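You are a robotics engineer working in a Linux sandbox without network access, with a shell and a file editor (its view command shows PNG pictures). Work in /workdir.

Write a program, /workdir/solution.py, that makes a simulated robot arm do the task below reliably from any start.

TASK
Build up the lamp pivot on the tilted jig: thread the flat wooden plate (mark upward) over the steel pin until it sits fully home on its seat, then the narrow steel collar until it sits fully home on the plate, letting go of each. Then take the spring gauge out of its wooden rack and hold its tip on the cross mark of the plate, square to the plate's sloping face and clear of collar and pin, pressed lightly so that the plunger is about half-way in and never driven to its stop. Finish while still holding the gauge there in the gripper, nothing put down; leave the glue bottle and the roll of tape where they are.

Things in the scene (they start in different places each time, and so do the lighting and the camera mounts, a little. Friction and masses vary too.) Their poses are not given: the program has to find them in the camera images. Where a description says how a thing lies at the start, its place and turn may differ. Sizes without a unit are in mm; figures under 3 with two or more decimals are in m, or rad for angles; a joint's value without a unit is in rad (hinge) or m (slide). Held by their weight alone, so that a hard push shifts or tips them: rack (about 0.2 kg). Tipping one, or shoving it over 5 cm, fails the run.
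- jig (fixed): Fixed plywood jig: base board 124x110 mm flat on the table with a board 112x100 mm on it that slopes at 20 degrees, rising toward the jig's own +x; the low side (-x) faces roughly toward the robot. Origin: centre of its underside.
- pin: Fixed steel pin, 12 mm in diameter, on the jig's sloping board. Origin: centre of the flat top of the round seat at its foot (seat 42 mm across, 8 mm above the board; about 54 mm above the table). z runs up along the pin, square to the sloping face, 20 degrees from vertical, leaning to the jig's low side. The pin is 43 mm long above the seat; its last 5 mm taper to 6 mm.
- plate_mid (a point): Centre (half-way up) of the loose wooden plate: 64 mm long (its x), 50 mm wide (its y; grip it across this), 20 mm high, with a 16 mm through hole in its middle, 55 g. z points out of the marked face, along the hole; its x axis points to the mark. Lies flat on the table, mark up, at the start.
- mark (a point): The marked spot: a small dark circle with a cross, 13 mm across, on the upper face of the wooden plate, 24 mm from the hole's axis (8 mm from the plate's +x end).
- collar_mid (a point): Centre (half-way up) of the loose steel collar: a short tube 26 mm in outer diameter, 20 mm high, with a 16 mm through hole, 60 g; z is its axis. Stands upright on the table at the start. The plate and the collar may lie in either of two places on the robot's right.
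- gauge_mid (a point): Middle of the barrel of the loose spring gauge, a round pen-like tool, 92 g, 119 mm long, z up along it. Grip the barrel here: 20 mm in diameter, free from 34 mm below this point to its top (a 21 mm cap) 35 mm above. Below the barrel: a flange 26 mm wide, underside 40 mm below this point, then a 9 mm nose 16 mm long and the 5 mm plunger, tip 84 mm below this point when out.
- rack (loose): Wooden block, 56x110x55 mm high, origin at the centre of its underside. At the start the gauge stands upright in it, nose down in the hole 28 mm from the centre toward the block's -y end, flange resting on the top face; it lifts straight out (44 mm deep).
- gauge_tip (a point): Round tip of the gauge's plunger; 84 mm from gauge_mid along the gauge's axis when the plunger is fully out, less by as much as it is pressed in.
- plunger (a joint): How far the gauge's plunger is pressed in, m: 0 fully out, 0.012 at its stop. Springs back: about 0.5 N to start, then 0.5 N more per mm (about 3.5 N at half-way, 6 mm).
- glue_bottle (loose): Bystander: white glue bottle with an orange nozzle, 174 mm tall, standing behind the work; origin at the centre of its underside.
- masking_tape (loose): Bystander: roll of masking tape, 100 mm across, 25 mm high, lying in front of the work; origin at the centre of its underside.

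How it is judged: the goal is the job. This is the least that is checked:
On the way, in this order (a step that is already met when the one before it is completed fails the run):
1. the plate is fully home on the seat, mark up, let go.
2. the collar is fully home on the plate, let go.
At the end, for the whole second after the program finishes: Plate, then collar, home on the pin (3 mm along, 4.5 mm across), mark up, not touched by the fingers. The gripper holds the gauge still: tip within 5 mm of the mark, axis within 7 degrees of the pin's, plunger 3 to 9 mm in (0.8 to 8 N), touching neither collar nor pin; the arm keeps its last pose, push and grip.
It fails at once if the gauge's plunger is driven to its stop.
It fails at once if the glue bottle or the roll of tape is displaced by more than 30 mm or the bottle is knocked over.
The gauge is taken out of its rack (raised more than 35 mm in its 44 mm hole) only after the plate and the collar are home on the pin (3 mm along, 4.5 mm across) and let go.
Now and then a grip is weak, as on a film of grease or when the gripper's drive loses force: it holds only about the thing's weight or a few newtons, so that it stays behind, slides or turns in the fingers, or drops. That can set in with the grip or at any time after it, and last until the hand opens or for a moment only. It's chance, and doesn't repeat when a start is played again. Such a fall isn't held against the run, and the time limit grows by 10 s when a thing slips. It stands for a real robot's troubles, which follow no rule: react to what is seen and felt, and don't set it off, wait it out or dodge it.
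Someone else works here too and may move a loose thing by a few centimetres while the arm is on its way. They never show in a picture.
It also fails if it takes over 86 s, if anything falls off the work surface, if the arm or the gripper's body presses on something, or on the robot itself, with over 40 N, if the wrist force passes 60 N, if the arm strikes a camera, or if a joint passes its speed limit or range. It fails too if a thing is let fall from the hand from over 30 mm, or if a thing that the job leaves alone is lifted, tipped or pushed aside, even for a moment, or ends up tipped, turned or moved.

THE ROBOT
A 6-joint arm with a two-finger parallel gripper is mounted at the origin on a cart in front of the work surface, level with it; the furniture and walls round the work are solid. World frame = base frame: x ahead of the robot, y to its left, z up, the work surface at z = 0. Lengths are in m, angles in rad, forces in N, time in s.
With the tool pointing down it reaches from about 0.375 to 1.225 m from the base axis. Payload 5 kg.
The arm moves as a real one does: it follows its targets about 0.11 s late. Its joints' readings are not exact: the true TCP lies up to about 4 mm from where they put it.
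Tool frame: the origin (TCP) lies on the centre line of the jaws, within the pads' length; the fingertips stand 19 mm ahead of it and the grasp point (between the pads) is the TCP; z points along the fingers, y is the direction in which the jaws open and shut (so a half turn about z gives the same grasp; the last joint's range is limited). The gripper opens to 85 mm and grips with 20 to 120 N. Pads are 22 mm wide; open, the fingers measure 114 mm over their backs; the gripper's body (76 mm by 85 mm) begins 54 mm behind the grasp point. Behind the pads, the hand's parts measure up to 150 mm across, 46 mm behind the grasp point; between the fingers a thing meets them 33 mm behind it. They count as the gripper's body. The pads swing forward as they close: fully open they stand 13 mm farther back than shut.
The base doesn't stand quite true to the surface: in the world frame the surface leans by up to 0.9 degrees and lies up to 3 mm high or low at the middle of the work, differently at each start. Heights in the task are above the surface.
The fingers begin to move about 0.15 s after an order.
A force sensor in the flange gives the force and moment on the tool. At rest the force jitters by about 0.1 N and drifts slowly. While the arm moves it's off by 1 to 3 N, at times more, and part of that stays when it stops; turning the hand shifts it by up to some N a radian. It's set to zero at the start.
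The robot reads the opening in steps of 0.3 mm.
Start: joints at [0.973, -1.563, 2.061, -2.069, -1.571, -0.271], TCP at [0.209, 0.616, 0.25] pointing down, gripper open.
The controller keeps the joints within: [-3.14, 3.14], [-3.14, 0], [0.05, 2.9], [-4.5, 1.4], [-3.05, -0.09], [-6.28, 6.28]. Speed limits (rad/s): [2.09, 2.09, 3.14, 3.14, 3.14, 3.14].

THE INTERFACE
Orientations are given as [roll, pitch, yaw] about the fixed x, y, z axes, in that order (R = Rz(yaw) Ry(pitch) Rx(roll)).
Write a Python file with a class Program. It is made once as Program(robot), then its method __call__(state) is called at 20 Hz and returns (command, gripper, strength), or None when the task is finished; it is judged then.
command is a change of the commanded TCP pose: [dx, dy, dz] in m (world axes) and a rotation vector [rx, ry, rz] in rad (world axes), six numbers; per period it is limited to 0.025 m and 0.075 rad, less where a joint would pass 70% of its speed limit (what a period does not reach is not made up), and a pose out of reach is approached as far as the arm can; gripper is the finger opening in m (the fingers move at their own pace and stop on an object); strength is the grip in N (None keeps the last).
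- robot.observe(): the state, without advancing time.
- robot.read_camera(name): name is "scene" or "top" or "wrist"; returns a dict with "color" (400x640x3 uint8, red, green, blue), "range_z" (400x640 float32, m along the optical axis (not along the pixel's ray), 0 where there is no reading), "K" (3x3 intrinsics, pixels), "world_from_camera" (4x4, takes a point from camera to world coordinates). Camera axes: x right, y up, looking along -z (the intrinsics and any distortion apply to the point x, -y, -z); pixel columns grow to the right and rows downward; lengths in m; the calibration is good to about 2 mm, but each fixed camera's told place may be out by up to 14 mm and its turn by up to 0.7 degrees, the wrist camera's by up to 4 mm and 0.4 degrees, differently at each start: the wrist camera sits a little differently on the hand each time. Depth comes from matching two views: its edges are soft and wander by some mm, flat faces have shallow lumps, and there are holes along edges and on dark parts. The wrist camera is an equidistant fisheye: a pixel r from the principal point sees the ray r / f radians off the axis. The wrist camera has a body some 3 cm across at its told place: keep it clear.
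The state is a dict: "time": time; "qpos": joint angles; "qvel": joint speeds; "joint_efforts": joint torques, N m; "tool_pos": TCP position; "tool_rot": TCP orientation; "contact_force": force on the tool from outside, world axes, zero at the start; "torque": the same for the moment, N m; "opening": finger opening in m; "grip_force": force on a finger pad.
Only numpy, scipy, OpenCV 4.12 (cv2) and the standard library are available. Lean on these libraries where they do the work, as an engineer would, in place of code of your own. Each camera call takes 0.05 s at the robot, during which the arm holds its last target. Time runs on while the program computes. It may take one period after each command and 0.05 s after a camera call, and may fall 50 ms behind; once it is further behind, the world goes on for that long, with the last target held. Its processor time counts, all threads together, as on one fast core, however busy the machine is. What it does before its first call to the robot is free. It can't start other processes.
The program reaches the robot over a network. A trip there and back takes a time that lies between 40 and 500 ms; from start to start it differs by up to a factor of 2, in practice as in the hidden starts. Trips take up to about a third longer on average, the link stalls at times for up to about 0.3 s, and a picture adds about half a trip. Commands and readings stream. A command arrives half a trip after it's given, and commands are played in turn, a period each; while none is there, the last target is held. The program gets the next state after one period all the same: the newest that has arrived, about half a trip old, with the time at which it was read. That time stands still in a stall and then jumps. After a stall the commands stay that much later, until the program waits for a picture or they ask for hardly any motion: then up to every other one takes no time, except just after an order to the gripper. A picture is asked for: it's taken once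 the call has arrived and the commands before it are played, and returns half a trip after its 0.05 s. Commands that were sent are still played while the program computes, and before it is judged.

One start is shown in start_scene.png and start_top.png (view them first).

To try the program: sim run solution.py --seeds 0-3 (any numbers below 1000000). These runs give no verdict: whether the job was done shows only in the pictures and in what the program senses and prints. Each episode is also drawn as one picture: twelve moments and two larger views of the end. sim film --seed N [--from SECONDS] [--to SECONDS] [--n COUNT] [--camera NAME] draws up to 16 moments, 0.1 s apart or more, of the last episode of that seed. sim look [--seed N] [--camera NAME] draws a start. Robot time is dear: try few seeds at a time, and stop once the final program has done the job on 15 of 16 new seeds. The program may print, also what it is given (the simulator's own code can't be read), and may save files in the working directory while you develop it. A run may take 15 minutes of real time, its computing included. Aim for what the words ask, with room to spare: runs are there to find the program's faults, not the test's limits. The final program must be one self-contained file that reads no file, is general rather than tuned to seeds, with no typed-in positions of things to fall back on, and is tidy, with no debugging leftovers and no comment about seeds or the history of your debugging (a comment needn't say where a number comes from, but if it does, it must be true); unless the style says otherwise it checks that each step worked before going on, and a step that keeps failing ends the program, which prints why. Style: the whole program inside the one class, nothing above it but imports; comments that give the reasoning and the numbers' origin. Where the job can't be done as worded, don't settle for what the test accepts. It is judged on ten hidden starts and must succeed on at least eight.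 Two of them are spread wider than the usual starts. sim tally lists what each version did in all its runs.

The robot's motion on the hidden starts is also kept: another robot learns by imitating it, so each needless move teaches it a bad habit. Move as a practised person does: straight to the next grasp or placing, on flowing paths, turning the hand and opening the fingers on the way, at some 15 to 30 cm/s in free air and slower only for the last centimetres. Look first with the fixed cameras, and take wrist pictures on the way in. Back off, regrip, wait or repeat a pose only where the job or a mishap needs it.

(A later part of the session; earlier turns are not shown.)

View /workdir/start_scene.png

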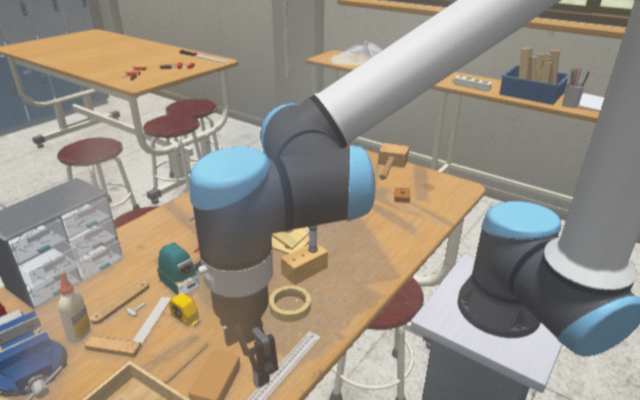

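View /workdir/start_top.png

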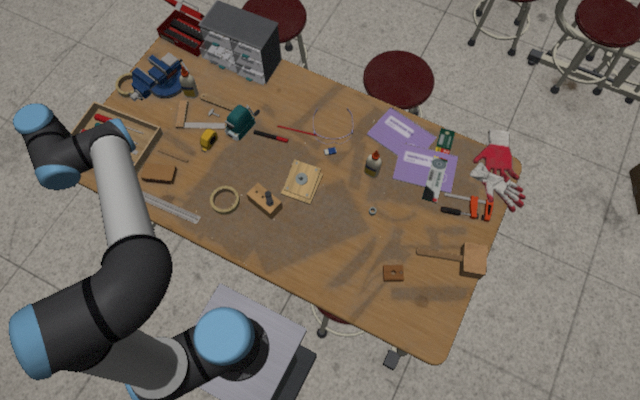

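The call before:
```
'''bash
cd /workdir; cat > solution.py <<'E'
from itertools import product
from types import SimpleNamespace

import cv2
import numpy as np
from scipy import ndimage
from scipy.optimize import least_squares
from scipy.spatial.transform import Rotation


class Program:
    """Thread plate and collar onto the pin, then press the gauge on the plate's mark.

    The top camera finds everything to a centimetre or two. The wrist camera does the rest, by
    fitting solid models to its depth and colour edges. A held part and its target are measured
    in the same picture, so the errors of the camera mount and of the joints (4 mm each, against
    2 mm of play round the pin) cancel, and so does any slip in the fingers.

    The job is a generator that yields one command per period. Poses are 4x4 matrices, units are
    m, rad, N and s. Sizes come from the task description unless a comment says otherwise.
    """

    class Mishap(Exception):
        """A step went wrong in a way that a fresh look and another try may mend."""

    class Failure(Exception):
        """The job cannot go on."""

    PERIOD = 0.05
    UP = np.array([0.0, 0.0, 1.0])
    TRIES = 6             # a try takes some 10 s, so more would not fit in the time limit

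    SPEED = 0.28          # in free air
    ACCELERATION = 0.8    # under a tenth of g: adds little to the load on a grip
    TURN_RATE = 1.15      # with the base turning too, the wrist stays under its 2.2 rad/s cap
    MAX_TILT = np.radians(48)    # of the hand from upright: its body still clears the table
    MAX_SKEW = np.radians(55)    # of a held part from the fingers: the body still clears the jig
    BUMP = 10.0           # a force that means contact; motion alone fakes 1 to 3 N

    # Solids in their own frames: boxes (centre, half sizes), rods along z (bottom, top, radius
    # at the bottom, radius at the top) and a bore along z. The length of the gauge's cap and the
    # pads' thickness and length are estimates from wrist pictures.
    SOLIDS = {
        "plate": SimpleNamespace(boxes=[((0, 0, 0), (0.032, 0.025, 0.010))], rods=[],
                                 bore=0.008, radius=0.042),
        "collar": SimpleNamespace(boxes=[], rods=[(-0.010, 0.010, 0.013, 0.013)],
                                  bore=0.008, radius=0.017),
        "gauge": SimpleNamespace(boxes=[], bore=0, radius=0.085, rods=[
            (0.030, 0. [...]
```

            return 0.050 if abs(in_hand[1, 1]) > 0.7 else 0.064
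        return 0.026 if name == "collar" else 0.020

    @staticmethod
    def finger_reach(opening):
        """The fingertips swing on an arc, from 19 mm ahead of the TCP shut to 6 mm fully open."""
        return 0.019 - 0.013 * (opening / 0.085) ** 3

    def fingertips(self, hand, opening):
        """The outer corners of the fingertips."""
        half = opening / 2 + 0.007
        return self.world(hand, np.array(list(product((-0.011, 0.011), (-half, half),
                                                      [self.finger_reach(opening)]))))

    def hand_distance(self, points, opening):
        """Distance of points in the tool frame from boxes that cover the hand."""
        half, reach = opening / 2, self.finger_reach(opening)
        folded = np.column_stack([points[:, 0], abs(points[:, 1]), points[:, 2]])
        boxes = [((0, half + 0.006, reach - 0.019), (0.011, 0.006, 0.019)),    # fingertip
                 ((0, half + 0.014, reach - 0.045), (0.016, 0.014, 0.017)),    # its links
                 ((0, 0, -0.068), (0.020, min(half + 0.045, 0.075), 0.033)),   # knuckles
                 ((0, 0, -0.120), (0.038, 0.043, 0.066)),                      # body
                 ((0, 0, -0.260), (0.060, 0.060, 0.090))]                      # wrist
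        camera = self.box_distance(points, (0.067, 0.015, -0.124), (0.02, 0.02, 0.02))
        return np.min([camera] + [self.box_distance(folded, *box) for box in boxes], axis=0)

    # ------------------------------------------------------------------ moving

    def measured_hand(self):
        return self.pose(Rotation.from_euler("xyz", self.state["tool_rot"]).as_matrix(),
                         self.state["tool_pos"])

    def command(self, hand):
        turn = Rotation.from_matrix(hand[:3, :3] @ self.hand[:3, :3].T).as_rotvec()
        change = np.concatenate([hand[:3, 3] - self.hand[:3, 3], turn])
        self.hand = hand
        return change, self.opening, self.strength

    def travel(self, goal, leave=None, arrive=None, slow=None, avoid=False, limit=np.inf,
               confirm=False):
        """Move in one flowing stroke: straight along `leave`, on a curve to `goal` + `arrive`,
        then straight in. `slow` is (distance, speed) for the last stretch; `avoid` arches the
        curve over the scenery. Stops and returns False if the force changes by over `limit`;
        `confirm` keeps that watch until the readings have caught up with the commands."""
        unloaded = self.state["contact_force"]
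        for hand in self.timed(*self.path(goal, leave, arrive, avoid), slow):
            if np.linalg.norm(self.state["contact_force"] - unloaded) > limit:
                # The commands have run ahead of this reading: return to where it was taken.
                touch = self.pose(self.hand[:3, :3], self.state["tool_pos"])
                for step in np.linspace(self.hand, touch, 3)[1:]:
                    yield self.command(step)
                return False
            if self.grip_is_empty():
                stride = hand[:3, 3] - self.hand[:3, 3]
                for share in (0.8, 0.6, 0.4, 0.2) if limit == np.inf else ():
                    yield self.command(self.shifted(self.hand, share * stride))
                self.lose_part()
            yield self.command(hand)
        if confirm:
            yield from self.settle()
        return np.linalg.norm(self.state["contact_force"] - unloaded) <= limit

    def path(self, goal, leave, arrive, avoid):
        """Points of a stroke, the share of the turn done at each, and the turn itself."""
        start, end = self.hand[:3, 3], goal[:3, 3]
        first = start if leave is None else start + leave
        last = end if arrive is None else end + arrive
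        chord = last - first
        handle = min(0.35 * np.linalg.norm(chord), 0.06)
        controls = [first, first + (chord / 3 if leave is None else handle * self.unit(leave)),
                    last + (-chord / 3 if arrive is None else handle * self.unit(arrive)), last]
        s = np.linspace(0, 1, 81)
        curve = np.column_stack([(1 - s) ** 3, 3 * s * (1 - s) ** 2, 3 * s ** 2 * (1 - s),
                                 s ** 3]) @ controls
        share = s * s * (3 - 2 * s)
        turn = Rotation.from_matrix(goal[:3, :3] @ self.hand[:3, :3].T).as_rotvec()
        if avoid:
            # Bow outward where the chord would cut toward the inner limit of reach (0.375 m).
            bow = (4 * s * (1 - s))[:, None] ** 1.3
            radii = np.linalg.norm(curve[:, :2], axis=1)
            lack = min(0.44, radii[0], radii[-1]) - radii.min()
            curve = curve + 1.3 * lack * bow * self.unit(curve[radii.argmin()] * [1, 1, 0])
            curve = self.arched(curve, bow, share, turn)
        points = np.vstack([np.linspace(start, first, 30), curve, np.linspace(last, end, 60)])
        return points, np.concatenate([np.zeros(30), share, np.ones(60)]), turn

    def arched(self, curve, bow, share, turn):
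        """Raise a curve's middle until hand and load clear the scenery by 30 mm (it is only known
        to the top camera's accuracy), or by nearly as much as they do at the nearer end."""
        def room(i, rise):
            hand = self.pose(self.rotation(share[i] * turn) @ self.hand[:3, :3],
                             curve[i] + rise * bow[i] * self.UP)
            near = np.linalg.norm(self.scenery - hand[:3, 3], axis=1) < 0.2
            points = self.local(hand, self.scenery[near])
            distances = self.hand_distance(points, self.held.width if self.held else self.opening)
            if self.held:
                load = self.distance(self.held.name, self.local(self.held.pose, points))
                distances = np.minimum(distances, load)
            return distances.min(initial=0.1)

        ends = [(curve[i], room(i, 0) - 0.003) for i in (0, -1)]
        rise = 0.0
        for i in range(8, len(curve) - 8, 4):
            wanted = min(0.03, *(free + 0.15 * np.linalg.norm(curve[i] - end)
                                 for end, free in ends))
            while rise < 0.15 and room(i, rise) < wanted:
                rise += 0.01
        return curve + rise * bow * self.UP

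    def timed(self, points, share, turn, slow):
        """One hand pose per period along a path, within the speed and acceleration limits."""
        # Measure turning as the distance that takes equally long, so that one profile serves both.
        # A strongly tilted hand needs up to 1.5 times the joint speed for the same turn.
        rotations = self.hand[:3, :3], self.rotation(turn) @ self.hand[:3, :3]
        rate = self.TURN_RATE / (1.4 if max(r[2, 2] for r in rotations) > -0.85 else 1)
        moves = np.diff(points, axis=0)
        lengths = np.linalg.norm(moves, axis=1)
        steps = np.maximum(lengths, np.diff(share) * np.linalg.norm(turn) * self.SPEED / rate)
        real = steps > 1e-7
        if real.sum() < 2:
            return []
        nodes = np.column_stack([points, share])[np.r_[True, real]]
        moves, lengths, steps = moves[real], lengths[real], steps[real]

        bend = np.linalg.norm(np.diff(moves / steps[:, None], axis=0), axis=1)
        curvature = 2 * bend / (steps[1:] + steps[:-1]) + 1e-9
        speed = np.r_[0, np.clip(np.sqrt(1.5 * self.ACCELERATION / curvature), 0.04, self.SPEED), 0]
        if slow:
            to_go = np.r_[np.cumsum(lengths[::-1])[::-1], 0]
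            speed = np.where(to_go <= slow[0], np.minimum(speed, slow[1]), speed)
        gains = np.sqrt(2 * self.ACCELERATION * steps)
        for i in range(len(steps)):
            speed[i + 1] = min(speed[i + 1], np.hypot(speed[i], gains[i]))
        for i in reversed(range(len(steps))):
            speed[i] = min(speed[i], np.hypot(speed[i + 1], gains[i]))

        times = np.r_[0, np.cumsum(2 * steps / (speed[1:] + speed[:-1]))]
        ticks = np.linspace(0, times[-1], int(np.ceil(times[-1] / self.PERIOD)) + 1)[1:]
        samples = np.column_stack([np.interp(ticks, times, column) for column in nodes.T])
        return [self.pose(self.rotation(sample[3] * turn) @ self.hand[:3, :3], sample[:3])
                for sample in samples]

    def settle(self):
        """Hold until the readings show the arm at its target; 1 s covers the slowest link."""
        for _ in range(20):
            if self.gap(self.measured_hand(), self.hand)[0] < 0.0005:
                return
            yield self.command(self.hand)

    def close(self, strength):
        """Shut the fingers and return the opening at which they come to rest."""
        before, self.opening, self.strength = self.opening, 0.0, strength
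        still = self.state
        for _ in range(50):
            yield self.command(self.hand)
            opening = self.state["opening"]
            if abs(opening - still["opening"]) > 0.0005 or opening > before - 0.002:
                still = self.state
            elif self.state["time"] - still["time"] > 0.09:
                break
        return self.state["opening"]

    def release(self, width):
        """Open by 8 mm a side. The fingers start 0.15 s late and are free 0.15 s after that."""
        self.held, self.opening = None, min(width + 0.016, 0.085)
        for _ in range(6):
            yield self.command(self.hand)

    def grip_is_empty(self):
        return bool(self.held) and self.state["opening"] < self.held.width - 0.008

    def lose_part(self):
        name, self.opening = self.held.name, min(self.held.width + 0.028, 0.085)
        self.strayed[name], self.held = self.state["tool_pos"], None
        raise self.Mishap(f"the {name} slipped out of the fingers")

    # ------------------------------------------------------------------ pictures

    def picture(self, camera):
        """Take a picture and work out each pixel's place in the world and its kind of colour."""
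        raw = self.robot.read_camera(camera)
        self.state = self.robot.observe()
        intrinsics, eye, depth = raw["K"], raw["world_from_camera"], raw["range_z"]
        view = SimpleNamespace(K=intrinsics, depth=depth, fisheye=camera == "wrist", table=None,
                               rgb=raw["color"].astype(np.float32), solid=depth > 0)
        if camera not in self.rays:
            rows, columns = np.indices(depth.shape)
            x = (columns - intrinsics[0, 2]) / intrinsics[0, 0]
            y = (rows - intrinsics[1, 2]) / intrinsics[1, 1]
            angle = np.hypot(x, y) + 1e-9
            scale = np.tan(angle) / angle if view.fisheye else 1
            self.rays[camera] = np.float32(np.dstack([x * scale, -y * scale, -np.ones_like(x)]))
        if view.fisheye:
            if self.mount is None:    # the first wrist picture is taken at rest
                self.mount = np.linalg.inv(self.measured_hand()) @ eye
            # The arm may still be settling: the camera's pose tells where the hand then was.
            view.hand = eye @ np.linalg.inv(self.mount)
            eye = self.shifted(eye, -view.hand[:3, :3] @ self.mount_error)
            # Soft depth edges leave points in mid-air; drop pixels where depth jumps by 4 %.
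            jump = cv2.morphologyEx(cv2.medianBlur(depth, 3), cv2.MORPH_GRADIENT, np.ones((3, 3)))
            view.solid &= jump < 0.04 * depth
        view.eye, view.rays = eye, self.rays[camera]
        view.xyz = cv2.transform(view.rays * depth[..., None], eye[:3])
        # Wood is redder than blue in any light; steel and the gauge are neutral.
        red, _, blue = cv2.split(cv2.blur(view.rgb, (3, 3)) if view.fisheye else view.rgb)
        view.warmth = (red - blue) / (red + blue + 1)
        if view.fisheye:
            view.own = view.solid & (depth < 0.17) & (view.warmth < 0.25)
            points = self.local(view.hand, view.xyz[view.own])
            half = self.state["opening"] / 2
            view.own[view.own] = (points[:, 2] < -0.034) | (
                (abs(points[:, 1]) > half - 0.001) & (abs(points[:, 0]) < 0.022)
                & (points[:, 2] < self.finger_reach(2 * half) + 0.004))
            view.solid &= ~view.own & (depth > 0.095)
        return view

    def project(self, view, points):
        """Pixel (column, row) of world points."""
        x, y, z = np.moveaxis(self.local(view.eye, points) * [1, -1, -1], -1, 0)
        off_axis = np.hypot(x, y) + 1e-9
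        scale = np.arctan2(off_axis, z) / off_axis if view.fisheye else 1 / z
        return np.stack([view.K[0, 2] + view.K[0, 0] * x * scale,
                         view.K[1, 2] + view.K[1, 1] * y * scale], axis=-1)

    @staticmethod
    def sample(image, pixels, interpolation=cv2.INTER_LINEAR):
        return cv2.remap(image, np.float32(pixels), None, interpolation,
                         borderMode=cv2.BORDER_REPLICATE)

    def calibrate(self):
        """The open pads are at a known place on the hand: where the wrist camera sees them
        instead is the error of its mount, which would otherwise put every grasp off centre."""
        view = self.picture("wrist")
        pads = self.fit(view, "pads", view.hand, view.xyz[view.own], turn=False)
        error = self.local(view.hand, pads[:3, 3])
        if np.linalg.norm(error) < 0.008:    # more than the mount can be out is a bad fit
            self.mount_error = error

    # ------------------------------------------------------------------ the top camera

    def survey(self, view):
        """Find the table, the scenery and a rough pose of everything."""
        radius = np.hypot(view.xyz[..., 0], view.xyz[..., 1])
        bench = view.solid & (radius > 0.33) & (radius < 1.05) & (view.xyz[..., 0] > 0.28)
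        table = self.plane(view.xyz[bench & (abs(view.xyz[..., 2]) < 0.04)][::9],
                           (0.015, 0.008, 0.006, 0.006))
        # Heights over the fitted table are free of the camera's error in height and tilt.
        heights = cv2.medianBlur(np.float32(self.height(table, view.xyz) * view.solid), 3)
        cloud = np.dstack([view.xyz[..., :2], heights])
        # Above plate, collar and tape, and apart from the robot's own hand and arm.
        tall = (bench & (heights > 0.028) & (heights < 0.20)
                & (np.linalg.norm(cloud - self.hand[:3, 3], axis=2) > 0.12))
        self.scenery = cloud[tall][::3]
        self.survey_blocks(cloud, tall)
        self.survey_parts(view, table, heights)

    def survey_blocks(self, cloud, tall):
        """Tell jig and rack from the other tall things by their top faces. Each mismatch is
        divided by about what the top camera's noise makes of it."""
        jigs, gauges = [], []
        labels, _ = ndimage.label(tall)
        for label, window in enumerate(ndimage.find_objects(labels), 1):
            blob = labels[window] == label
            points = cloud[window][blob]
            inner = cloud[window][ndimage.binary_erosion(blob, iterations=2)]
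            inner = inner[inner[:, 2] < 0.08]
            if len(inner) < 60:
                continue
            centre, normal = face = self.plane(inner, (0.010, 0.006, 0.005))
            on_face = points[abs(self.height(face, points)) < 0.007]
            middle, sides, _ = cv2.minAreaRect(np.float32(on_face[:, :2]))
            found = np.array([np.degrees(np.arccos(normal[2])), *sorted(sides), centre[2],
                              points[:, 2].max()])
            noise = [5, 0.015, 0.015, 0.008, 0.02]
            seat = np.array([*(middle + 0.008 * normal[:2]), 0.054])
            axis = self.rotation(np.radians(20) * self.unit(np.cross(self.UP, normal))) @ self.UP
            jigs.append((sum(abs(found - [20, 0.100, 0.105, 0.047, 0.085]) / noise),
                         self.pose(self.frame(axis, self.UP), seat)))
            barrel = points[points[:, 2] > max(0.085, points[:, 2].max() - 0.03)]
            if len(barrel) > 3:
                gauges.append((sum(abs(found - [0, 0.056, 0.110, 0.055, 0.130]) / noise),
                               self.pose(np.eye(3), [*np.median(barrel[:, :2], axis=0), 0.095])))
        if not jigs or not gauges:
            raise self.Failure("the top camera does not show both the jig and the gauge")
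        self.pin = min(jigs, key=lambda match: match[0])[1]
        self.guesses["gauge"] = [min(gauges, key=lambda match: match[0])[1]]

    def survey_parts(self, view, table, heights):
        """Match templates of plate and collar on a map of the bench to the right of the jig,
        drawn at the height of their tops. Depth noise is a quarter of that height, so colour
        counts too: the plate is wood and the collar a grey ring, each with bare table round it."""
        cell = 0.0025
        x, y = np.meshgrid(np.arange(0.28, self.pin[0, 3] + 0.25, cell),
                           self.pin[1, 3] + np.arange(-0.55, 0.05, cell), indexing="ij")
        level = np.dstack([x, y, np.zeros_like(x)])
        level[..., 2] = 0.020 - self.height(table, level)
        pixels = self.project(view, level)
        raised = np.clip(self.sample(heights, pixels) / 0.020, -1, 2)
        not_table = np.minimum(abs(raised), 1)
        grey = np.clip(1 - abs(self.sample(view.warmth, pixels)) / 0.25, 0, 1)
        not_wood = np.float32(self.sample(view.warmth, pixels) < 0.12)
        u, v = np.mgrid[-22:23, -22:23] * cell
        r = np.hypot(u, v)

        def mean(image, mask):
            return cv2.filter2D(image, -1, np.float32(mask / mask.sum()))

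        def likeliest(cost, yaw):
            minima = np.argwhere(cost == ndimage.minimum_filter(cost, 25))
            return [self.pose(self.rotation(yaw[i, j] * self.UP), [x[i, j], y[i, j], 0.010])
                    for i, j in sorted(minima, key=lambda ij: cost[tuple(ij)])[:3]]

        yaws, costs = np.radians(np.arange(0, 180, 10)), []
        for yaw in yaws:
            outside = np.maximum(abs(u * np.cos(yaw) + v * np.sin(yaw)) - 0.032,
                                 abs(v * np.cos(yaw) - u * np.sin(yaw)) - 0.025)
            costs.append(mean(abs(raised - 1) + not_wood, (outside < 0) & (r > 0.010))
                         + mean(not_table, (outside > 0.002) & (outside < 0.014)))
        self.guesses["plate"] = likeliest(np.min(costs, axis=0), yaws[np.argmin(costs, axis=0)])
        cost = (mean(1 - grey, (r > 0.007) & (r < 0.013))
                + mean(not_wood + not_table, (r > 0.020) & (r < 0.032))
                + abs(mean(raised, r < 0.012) - 0.6))    # blur and bore lower the ring's height
        self.guesses["collar"] = likeliest(cost, np.zeros_like(cost))

    # ------------------------------------------------------------------ the wrist camera

    @staticmethod
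    def coloured_like(view, name):
        return view.warmth > 0.15 if name == "plate" else view.warmth < 0.12

    def find_pin(self, view):
        """Measure the pin and bring what the top camera saw into line with it."""
        if "pin" in self.seen:
            pin = self.track(view, "pin", self.pin, turn=False)
        else:
            pin = self.first_sight_of_pin(view)
            if pin is not None:
                error = (pin[:3, 3] - self.pin[:3, 3]) * [1, 1, 0]
                shaft = self.world(pin, self.outline("pin", self.UP)[0][::4])
                self.scenery = np.vstack([self.scenery + error, shaft])
                self.guesses = {name: [self.shifted(guess, error) for guess in guesses]
                                for name, guesses in self.guesses.items()}
        if pin is not None:
            self.pin = self.seen["pin"] = pin
        return pin is not None

    def first_sight_of_pin(self, view):
        """The broad board gives the pin's direction; the grey seat 8 mm over it, the place."""
        points, wood = view.xyz[view.solid][::2], view.warmth[view.solid][::2] > 0.12
        x, y, z = self.local(self.pin, points).T
        near = np.hypot(x, y) < 0.055
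        board = points[near & wood & (abs(z + 0.008) < 0.018)]
        if len(board) < 200:
            return None
        face = self.main_face(board)
        seat = points[near & ~wood & (abs(self.height(face, points) - 0.008) < 0.002)]
        if len(seat) < 40 or abs(np.degrees(np.arccos(face[1][2])) - 20) > 4:
            return None
        return self.track(view, "pin", self.pose(self.frame(face[1], self.UP), seat.mean(axis=0)),
                          turn=False)

    def find(self, view, name, near, radius):
        """Pose of a loose part within `radius` of a place, however it lies, or None."""
        region = view.solid & (np.hypot(view.xyz[..., 0] - near[0], view.xyz[..., 1] - near[1])
                               < radius + 0.04)
        low = view.xyz[region & (abs(view.xyz[..., 2]) < 0.014)]
        if len(low) < 500:
            return None
        view.table = self.main_face(low)
        if name in self.strayed:    # it may lie on the jig, which must then be known exactly
            self.find_pin(view)
        region &= self.coloured_like(view, name)
        points = view.xyz[region]
        region[region] = (self.height(view.table, points) > 0.004) & ~self.on_jig(name, points)
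        labels, count = ndimage.label(cv2.dilate(np.uint8(region), np.ones((5, 5))))
        points, labels = view.xyz[region], labels[region]
        blobs = [points[labels == label] for label in range(1, count + 1)]
        size = self.SOLIDS[name].radius
        blobs = [blob for blob in blobs if len(blob) > 60
                 and 0.15 * size < np.linalg.norm(blob.std(axis=0)) < 1.1 * size]
        blobs.sort(key=lambda blob: np.linalg.norm(blob.mean(axis=0) - near))
        for blob in blobs[:4]:
            part = self.recognise(view, name, blob)
            if part is not None:
                self.seen[name] = part
                return part
        return None

    def on_jig(self, name, points):
        """Which points belong to the jig or to the parts already home, within 2.5 mm."""
        inside = self.local(self.pin, points)
        plan = self.local(self.pose(self.frame(self.UP, self.pin[:3, 0]), self.pin[:3, 3]), points)
        taken = (abs(plan[:, 0]) < 0.070) & (abs(plan[:, 1]) < 0.059)
        if "pin" not in self.seen:
            return taken
        gaps = [inside[taken, 2] + 0.008, self.distance("pin", inside[taken])]
        for other in {"plate": (), "collar": ("plate",), "gauge": ("plate", "collar")}[name]:
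            gaps.append(self.distance(other, self.local(self.seen[other], points[taken])))
        taken[taken] = np.min(gaps, axis=0) < 0.0025
        return taken

    def recognise(self, view, name, blob):
        """Fit the part to a blob of points from each likely start; the best pose, or None."""
        best, best_score = None, 0.72
        for start in self.starts(view, name, blob):
            part = self.fit(view, name, start, blob)
            explained = np.mean(abs(self.distance(name, self.local(part, blob))) < 0.002)
            score = explained * self.agreement(view, name, part)
            if score > best_score:
                best, best_score = part, score
            if score > 0.92:
                break
        if best is None or name == "plate":
            return best if best is None else self.orient_by_mark(view, best)
        if name == "collar" and best[2, 2] < 0:
            best = best @ np.diag([1, -1, -1, 1])
        if name == "collar" and view.table is not None and best[2, 2] > 0.99:
            # The table's normal is known better than the axis of so short a tube.
            best = self.pose(self.frame(view.table[1], best[:3, 0]), best[:3, 3])
        return best

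    def starts(self, view, name, blob):
        """Yield rough poses that might explain a blob, the usual way of lying first."""
        middle = blob.mean(axis=0)
        behind = middle + 0.006 * self.unit(middle - view.eye[:3, 3])    # only the front is seen
        if name == "plate":
            centre, normal = face = self.main_face(blob)
            normal = normal * np.sign(normal @ (view.eye[:3, 3] - centre))
            flat = self.pose(self.frame(normal, view.eye[:3, 0]), centre)
            on_face = self.local(flat, blob[abs(self.height(face, blob)) < 0.002])
            xy, sides, angle = cv2.minAreaRect(np.float32(on_face[:, :2]))
            yaw = np.radians(angle + 90 * (sides[0] < sides[1]))
            flat = flat @ self.pose(self.rotation(yaw * self.UP), [*xy, 0])
            # The face in view is the broad one, the long edge or the short edge.
            for z, x, depth in (((0, 0, 1), (1, 0, 0), 0.010), ((0, 1, 0), (1, 0, 0), 0.025),
                                ((0, 1, 0), (0, 0, 1), 0.032), ((0, 0, 1), (0, 1, 0), 0.010)):
                yield flat @ self.pose(self.frame(np.array(z), x), [0, 0, -depth])
            return
        top = blob[blob[:, 2] > np.percentile(blob[:, 2], 95) - 0.003].mean(axis=0)
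        yield self.pose(np.eye(3), top - self.SOLIDS[name].rods[0][1] * self.UP)
        if name == "collar":
            yield self.pose(self.pin[:3, :3], behind)
            for yaw in np.radians([0, 45, 90, 135]):
                yield self.pose(self.frame([np.cos(yaw), np.sin(yaw), 0], self.UP), behind)
        else:
            length = np.linalg.eigh(np.cov(blob.T))[1][:, 2]
            for offset, axis in product((0.008, -0.004), (length, -length)):
                yield self.pose(self.frame(axis, view.eye[:3, 2]), behind + offset * axis)

    def orient_by_mark(self, view, plate):
        """Turn a plate's frame so that z leaves the marked face and x points to the mark. The
        mark is grey on wood; if neither end of the face in view has it, it is underneath."""
        if self.local(plate, view.eye[:3, 3])[2] < 0:
            plate = plate @ np.diag([1, -1, -1, 1])
        patch = np.dstack([*np.mgrid[-4:5, -4:5] * 0.001, np.zeros((9, 9))])
        ends = [self.sample(view.warmth, self.project(view, self.world(plate, patch + spot))).mean()
                for spot in (self.MARK, self.MARK * [-1, 1, 1])]
        if min(ends) > 0.85 * max(ends):
            return plate @ np.diag([1, -1, -1, 1])
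        return plate if ends[0] < ends[1] else plate @ np.diag([-1, -1, 1, 1])

    def measure_held(self, view):
        """Update the pose of the part in the fingers, in which it may have slid or turned."""
        name, expected = self.held.name, view.hand @ self.held.pose
        if self.grip_is_empty():
            self.lose_part()
        part = self.track(view, name, expected, good=0.9)
        if part is None:
            # The pads only let it slide along them and turn about the line between them.
            points = view.xyz[view.solid & self.coloured_like(view, name)]
            tool = self.local(view.hand, points)
            points = points[(abs(tool[:, 1]) < self.held.width / 2 + 0.004)
                            & (np.linalg.norm(tool, axis=1) < self.SOLIDS[name].radius + 0.035)]
            slides = (0, 0.012, 0.024, 0.036) if name == "gauge" else (0.004,)
            turns = (0, 0.3, -0.3) if name == "gauge" else (0, 0.4, -0.4, 0.8, -0.8, 1.3, -1.3)
            fits = [self.fit(view, name, view.hand @ self.pose(
                self.rotation([0, turn, 0]) @ self.held.pose[:3, :3],
                self.held.pose[:3, 3] - slide * self.held.pose[:3, 2]), points, edges=False)
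                for slide, turn in product(slides, turns)]
            likeliest = max(fits, key=lambda fit: self.agreement(view, name, fit) * np.sum(
                abs(self.distance(name, self.local(fit, points))) < 0.0015))
            part = self.track(view, name, likeliest, good=0.6)
        if part is None:
            raise self.Mishap(f"the {name} cannot be made out between the fingers")
        self.held.pose = np.linalg.inv(view.hand) @ part

    def measure_gauge(self):
        """Look at gauge and plate together. Returns the tip's distance from the mark, how far
        the plunger must be in for the tip to lie on the plate, and the lean from the pin."""
        view = self.picture("wrist")
        self.measure_held(view)
        plate = self.track(view, "plate", self.seen["plate"])
        if plate is not None:
            self.seen["plate"] = plate
        gauge = self.hand @ self.held.pose
        x, y, z = self.local(self.seen["plate"], self.world(gauge, self.TIP)) - self.MARK
        return np.hypot(x, y), -z, np.arccos(min(1, gauge[:3, 2] @ self.pin[:3, 2]))

    def track(self, view, name, expected, turn=True, good=0.8):
        """Pose of a solid that is within some millimetres of where it is expected, or None."""
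        points = view.xyz[view.solid & self.coloured_like(view, name)]
        if name == "plate":    # leave out the board, which is wood too
            points = points[self.local(expected, points)[:, 2] > -0.010]
        found = self.fit(view, name, expected, points, turn)
        return found if self.agreement(view, name, found) > good else None

    # ------------------------------------------------------------------ fitting solids

    def fit(self, view, name, pose, points, turn=True, edges=True):
        """Refine a solid's pose. Depth points within a shrinking distance pull it into place;
        then the colour edges, which do not wander as depth edges do, fix it sideways."""
        points = points[np.linalg.norm(points - pose[:3, 3], axis=1)
                        < self.SOLIDS[name].radius + 0.015]
        points = points[::len(points) // 1500 + 1]
        for gate, use_edges in ((0.008, False), (0.004, False), (0.002, True), (0.002, True)):
            near = points[abs(self.distance(name, self.local(pose, points))) < gate]
            if len(near) < 20 or (use_edges and not edges):
                break
            matches = self.match_edges(view, name, pose) if use_edges else None
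            pose = self.solve(view, name, pose, near[::len(near) // 300 + 1], gate / 2, matches,
                              turn)
        return pose

    def solve(self, view, name, pose, points, spread, matches, turn):
        """One robust least-squares step. Its unknowns are in mm and in units of 0.03 rad, which
        move a part's rim about equally; a weak pull to zero holds what the data leave free."""
        def moved(step):
            return pose @ self.pose(self.rotation(0.03 * step[3:]) if turn else np.eye(3),
                                    0.001 * step[:3])

        def residuals(step):
            trial = moved(step)
            errors = [self.distance(name, self.local(trial, points)) / spread, 0.1 * step]
            if matches is not None:
                model, pixels, normals = matches
                miss = self.project(view, self.world(trial, model)) - pixels
                errors.append(np.sum(miss * normals, axis=1) / 0.6)    # pixels
            return np.concatenate(errors)

        return moved(least_squares(residuals, np.zeros(6 if turn else 3), loss="soft_l1",
                                   x_scale=5.0, max_nfev=8, ftol=1e-3).x)

    def match_edges(self, view, name, pose):
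        """Pair visible points of a solid's outline with the colour edge within 3 pixels of each.
        Returns the model points, the pixels found and the directions across the edges."""
        eye = self.local(pose, view.eye[:3, 3])
        model, tangents = self.outline(name, eye)
        sight = model + np.geomspace(0.001, 0.09, 16)[:, None, None] * self.unit(eye - model)
        clear = self.distance(name, sight).min(axis=0) > -0.0001
        model, tangents = model[clear], tangents[clear]
        points = self.world(pose, model)
        pixels = self.project(view, points)
        along = self.unit(self.project(view, self.world(pose, model + 1e-4 * tangents)) - pixels)
        normals = along[:, ::-1] * [1, -1]
        offsets = np.linspace(-4, 4, 33)
        lines = pixels[:, None] + offsets[:, None] * normals[:, None]

        colours = self.sample(view.rgb, lines, cv2.INTER_CUBIC)
        contrast = 4 * np.linalg.norm(ndimage.gaussian_filter1d(colours, 2, axis=1, order=1),
                                      axis=2)    # grey levels per pixel
        peak = np.argmax(contrast * np.exp(-(offsets / 4) ** 2), axis=1)
        depths = self.sample(view.depth, lines[:, 8:25:4], cv2.INTER_NEAREST)
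        nearest = np.where(depths > 0, depths, np.inf).min(axis=1)
        hidden = nearest < -self.local(view.eye, points)[:, 2] - 0.012
        good = ~hidden & (abs(offsets[peak]) <= 3) & (contrast[np.arange(len(peak)), peak] > 8)
        return model[good], (pixels + offsets[peak, None] * normals)[good], normals[good]

    def outline(self, name, eye):
        """Points and tangents along a solid's edges and its silhouette as seen from `eye`."""
        solid, points, tangents = self.SOLIDS[name], [], []

        def line(start, end):
            count = int(np.linalg.norm(end - start) / 0.002) + 2
            points.append(np.linspace(start, end, count + 2)[1:-1])
            tangents.append(np.tile(self.unit(end - start), (count, 1)))

        def circle(z, radius):
            angle = np.linspace(0, 2 * np.pi, int(radius / 0.0003), endpoint=False)
            spokes = np.column_stack([np.cos(angle), np.sin(angle), 0 * angle])
            points.append(radius * spokes + z * self.UP)
            tangents.append(np.cross(self.UP, spokes))

        for (centre, half), axis, a, b in product(solid.boxes, range(3), (-1, 1), (-1, 1)):
            line(centre + np.roll([-1, a, b], axis) * half,
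                 centre + np.roll([1, a, b], axis) * half)
        for bottom, top, lower, upper in solid.rods:
            circle(bottom, lower)
            circle(top, upper)
            graze = np.arccos(lower / max(np.hypot(*eye[:2]), lower))
            for angle in np.arctan2(eye[1], eye[0]) + np.array([-graze, graze]):
                spoke = np.array([np.cos(angle), np.sin(angle), 0])
                line(lower * spoke + bottom * self.UP, upper * spoke + top * self.UP)
        for z in (-0.010, 0.010) if solid.bore else ():
            circle(z, solid.bore)
        return np.vstack(points), np.vstack(tangents)

    def agreement(self, view, name, pose):
        """Draw the solid by marching along the pixels' rays, and return the share of its
        unhidden pixels that have its depth and colour (0 if next to none is in view)."""
        eye = self.local(pose, view.eye[:3, 3])
        pixels = self.project(view, self.world(pose, self.outline(name, eye)[0]))
        left, top = np.maximum(pixels.min(axis=0), 0).astype(int)
        right, bottom = np.maximum(pixels.max(axis=0), 0).astype(int)
        stride = int(np.sqrt((right - left) * (bottom - top)) / 45) + 1
        window = np.s_[top:bottom:stride, left:right:stride]
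        usable = view.solid[window]
        rays = view.rays[window][usable] @ view.eye[:3, :3].T @ pose[:3, :3]
        measured = view.depth[window][usable] * np.linalg.norm(rays, axis=1)
        rays = self.unit(rays)
        reach = np.full(len(rays), np.linalg.norm(eye) - self.SOLIDS[name].radius)
        for _ in range(24):
            ahead = self.distance(name, eye + reach[:, None] * rays)
            reach += np.minimum(ahead, 0.05)
        touching = abs(self.distance(name, eye + measured[:, None] * rays)) < 0.002
        shown = (ahead < 0.0003) & (touching | (measured > reach))
        right_colour = self.coloured_like(view, name)[window][usable]
        return np.mean((touching & right_colour)[shown]) if shown.sum() > 25 else 0.0

    def distance(self, name, points):
        """Signed distance from a solid of points in its own frame."""
        solid = self.SOLIDS[name]
        radius, z = np.hypot(points[..., 0], points[..., 1]), points[..., 2]
        pieces = [self.box_distance(points, *box) for box in solid.boxes]
        for bottom, top, lower, upper in solid.rods:
            out = radius - np.interp(z, (bottom, top), (lower, upper))
            past = np.maximum(bottom - z, z - top)
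            pieces.append(np.where((out > 0) & (past > 0), np.hypot(out, past),
                                   np.maximum(out, past)))
        nearest = np.min(pieces, axis=0)
        return np.maximum(nearest, solid.bore - radius) if solid.bore else nearest

    # ------------------------------------------------------------------ geometry

    @staticmethod
    def box_distance(points, centre, half):
        x, y, z = (abs(points[..., i] - centre[i]) - half[i] for i in range(3))
        outside = np.sqrt(np.maximum(x, 0) ** 2 + np.maximum(y, 0) ** 2 + np.maximum(z, 0) ** 2)
        return outside + np.minimum(np.maximum(np.maximum(x, y), z), 0)

    @staticmethod
    def plane(points, tolerances):
        """(Point, upward normal) of a plane, refitted to the points within each tolerance."""
        inliers = points = np.float64(points)
        for tolerance in (*tolerances, np.inf):
            centre, normal = inliers.mean(axis=0), np.linalg.eigh(np.cov(inliers.T))[1][:, 0]
            close = abs((points - centre) @ normal) < tolerance
            inliers = points[close] if close.sum() > 10 else inliers
        return centre, normal if normal[2] > 0 else -normal

    def main_face(self, points):
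        """The plane that holds most of the points (RANSAC), to twice the wrist depth's noise."""
        points = points[::len(points) // 2000 + 1]
        a, b, c = points[np.random.default_rng(0).integers(len(points), size=(3, 60))]
        normals = self.unit(np.cross(b - a, c - a))
        close = abs(points @ normals.T - np.sum(a * normals, axis=1)) < 0.0015
        best = np.argmax(close.sum(axis=0) * normals.any(axis=1))
        rough = self.plane(points[close[:, best]], ())
        return self.plane(points[abs(self.height(rough, points)) < 0.003], (0.002,))

    @staticmethod
    def height(plane, points):
        return (points - plane[0]) @ plane[1]

    @staticmethod
    def unit(vectors):
        return vectors / (np.linalg.norm(vectors, axis=-1, keepdims=True) + 1e-15)

    @staticmethod
    def rotation(vector):
        return cv2.Rodrigues(np.array(vector, dtype=float))[0]

    def frame(self, z, toward_x):
        """Rotation with the given z axis and its x axis as near `toward_x` as can be."""
        z = self.unit(np.array(z, dtype=float))
        y = self.unit(np.cross(z, toward_x))
        return np.column_stack([np.cross(y, z), y, z])

    @staticmethod
    def pose(rotation, position):
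        pose = np.eye(4)
        pose[:3, :3], pose[:3, 3] = rotation, position
        return pose

    def shifted(self, pose, offset):
        return self.pose(pose[:3, :3], pose[:3, 3] + offset)

    @staticmethod
    def world(pose, points):
        return points @ pose[:3, :3].T + pose[:3, 3]

    @staticmethod
    def local(pose, points):
        return (points - pose[:3, 3]) @ pose[:3, :3]

    @staticmethod
    def gap(a, b):
        """Distance and angle between two poses."""
        return (np.linalg.norm(a[:3, 3] - b[:3, 3]),
                Rotation.from_matrix(a[:3, :3] @ b[:3, :3].T).magnitude())
E
cat > off.py <<'E'
import numpy as np,cv2,glob,pickle,time
from solution import Program
np.set_printoptions(precision=4,suppress=True,linewidth=200)
class Fake:
    def read_camera(s,n): return s.raw
    def observe(s): return s.st
def pic(P,cam,raw,st):
    P.robot.raw,P.robot.st=raw,st; return P.picture(cam)
def draw(P,view,items,S=4,half=70):
    c=np.mean([P.project(view,T[:3,3]) for n,T in items],0)
    x0=int(np.clip(c[0]-half,0,640-2*half));y0=int(np.clip(c[1]-half,0,400-2*half))
    im=cv2.resize(np.uint8(255*(view.rgb[y0:y0+2*half,x0:x0+2*half,::-1]/255)**.75),None,fx=S,fy=S,interpolation=cv2.INTER_CUBIC)
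    for n,T in items:
        m,px,_=P.match_edges(view,n,T)
        for p in P.project(view,P.world(T,m)): cv2.circle(im,tuple(np.int32(np.round((p-[x0,y0]+.5)*S-.5))),1,(0,255,0),-1)
    return im
def sheet(ims,n,f='o0.png'):
    ims=ims+[ims[0]*0]*(-len(ims)%n)
    cv2.imwrite(f,np.vstack([np.hstack(ims[i:i+n]) for i in range(0,len(ims),n)]))
E
cat > t2.py <<'E'
from off import *
ims=[]
for f in sorted(glob.glob('d/start_*')):
    o=pickle.load(open(f,'rb'));P=Program(Fake());P.state=o['st'];P.hand=P.measured_hand()
    t=time.process_time();P.survey(pic(P,'top',o['top'],o['st']));t1=time.process_time()
    P.robot.raw=o['wrist'];P.calibrate()
    print(P.pin[:2,3],[P.guesses[k][0][:2,3] for k in P.guesses],len(P.scenery),P.mount_error*1e3,round(t1-t,2),round(time.process_time()-t1,2))
v=pic(P,'wrist',o['wrist'],o['st']);ims.append(cv2.resize(draw(P,v,[('pads',v.hand)],half=140),(560,560)))
for f in sorted(glob.glob('d/look_*')):
    L={l[0]:l for l in pickle.load(open(f,'rb'))};P=Program(Fake());P.state=L['start'][2];P.hand=P.measured_hand()
    P.survey(pic(P,'top',*L['top'][1:3]));P.robot.raw=L['start'][1];P.calibrate();print(P.mount_error*1e3)
    for k in ('jig0','jig','plate_hi','plate0','plate','collar0','collar','gauge0','gauge'):
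        t=time.process_time();v=pic(P,'wrist',*L[k][1:3]);t1=time.process_time();n=k.strip('0').replace('_hi','')
        if n=='jig': n='pin';T=P.first_sight_of_pin(v)
        else: T=P.find(v,n,P.guesses[n][0][:3,3],.1)
        t2=time.process_time()
        if T is None: print(k,None);continue
        print(k,T[:3,3],T[:3,2],T[:3,0],round(P.agreement(v,n,T),2),round(t1-t,3),round(t2-t1,3),P.local(v.hand,P.fit(v,'pads',v.hand,v.xyz[v.own],turn=False)[:3,3])*1e3)
        if k[-1]=='0':ims.append(draw(P,v,[(n,T)]))
sheet(ims[:9],3)
E
OMP_NUM_THREADS=1 OPENBLAS_NUM_THREADS=1 python3 t2.py
```

View /workdir/o0.png

```text
Traceback (most recent call last):
  File "/workdir/t2.py", line 5, in <module>
    t=time.process_time();P.survey(pic(P,'top',o['top'],o['st']));t1=time.process_time()
                          ~~~~~~~~^^^^^^^^^^^^^^^^^^^^^^^^^^^^^^^
  File "/workdir/solution.py", line 689, in survey
    self.survey_blocks(cloud, tall)
    ~~~~~~~~~~~~~~~~~~^^^^^^^^^^^^^
  File "/workdir/solution.py", line 706, in survey_blocks
    middle, sides, _ = cv2.minAreaRect(np.float32(on_face[:, :2]))
                       ~~~~~~~~~~~~~~~^^^^^^^^^^^^^^^^^^^^^^^^^^^^
cv2.error: OpenCV(4.12.0) /io/opencv/modules/imgproc/src/convhull.cpp:143: error: (-215:Assertion failed) total >= 0 && (depth == CV_32F || depth == CV_32S) in function 'convexHull'
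```

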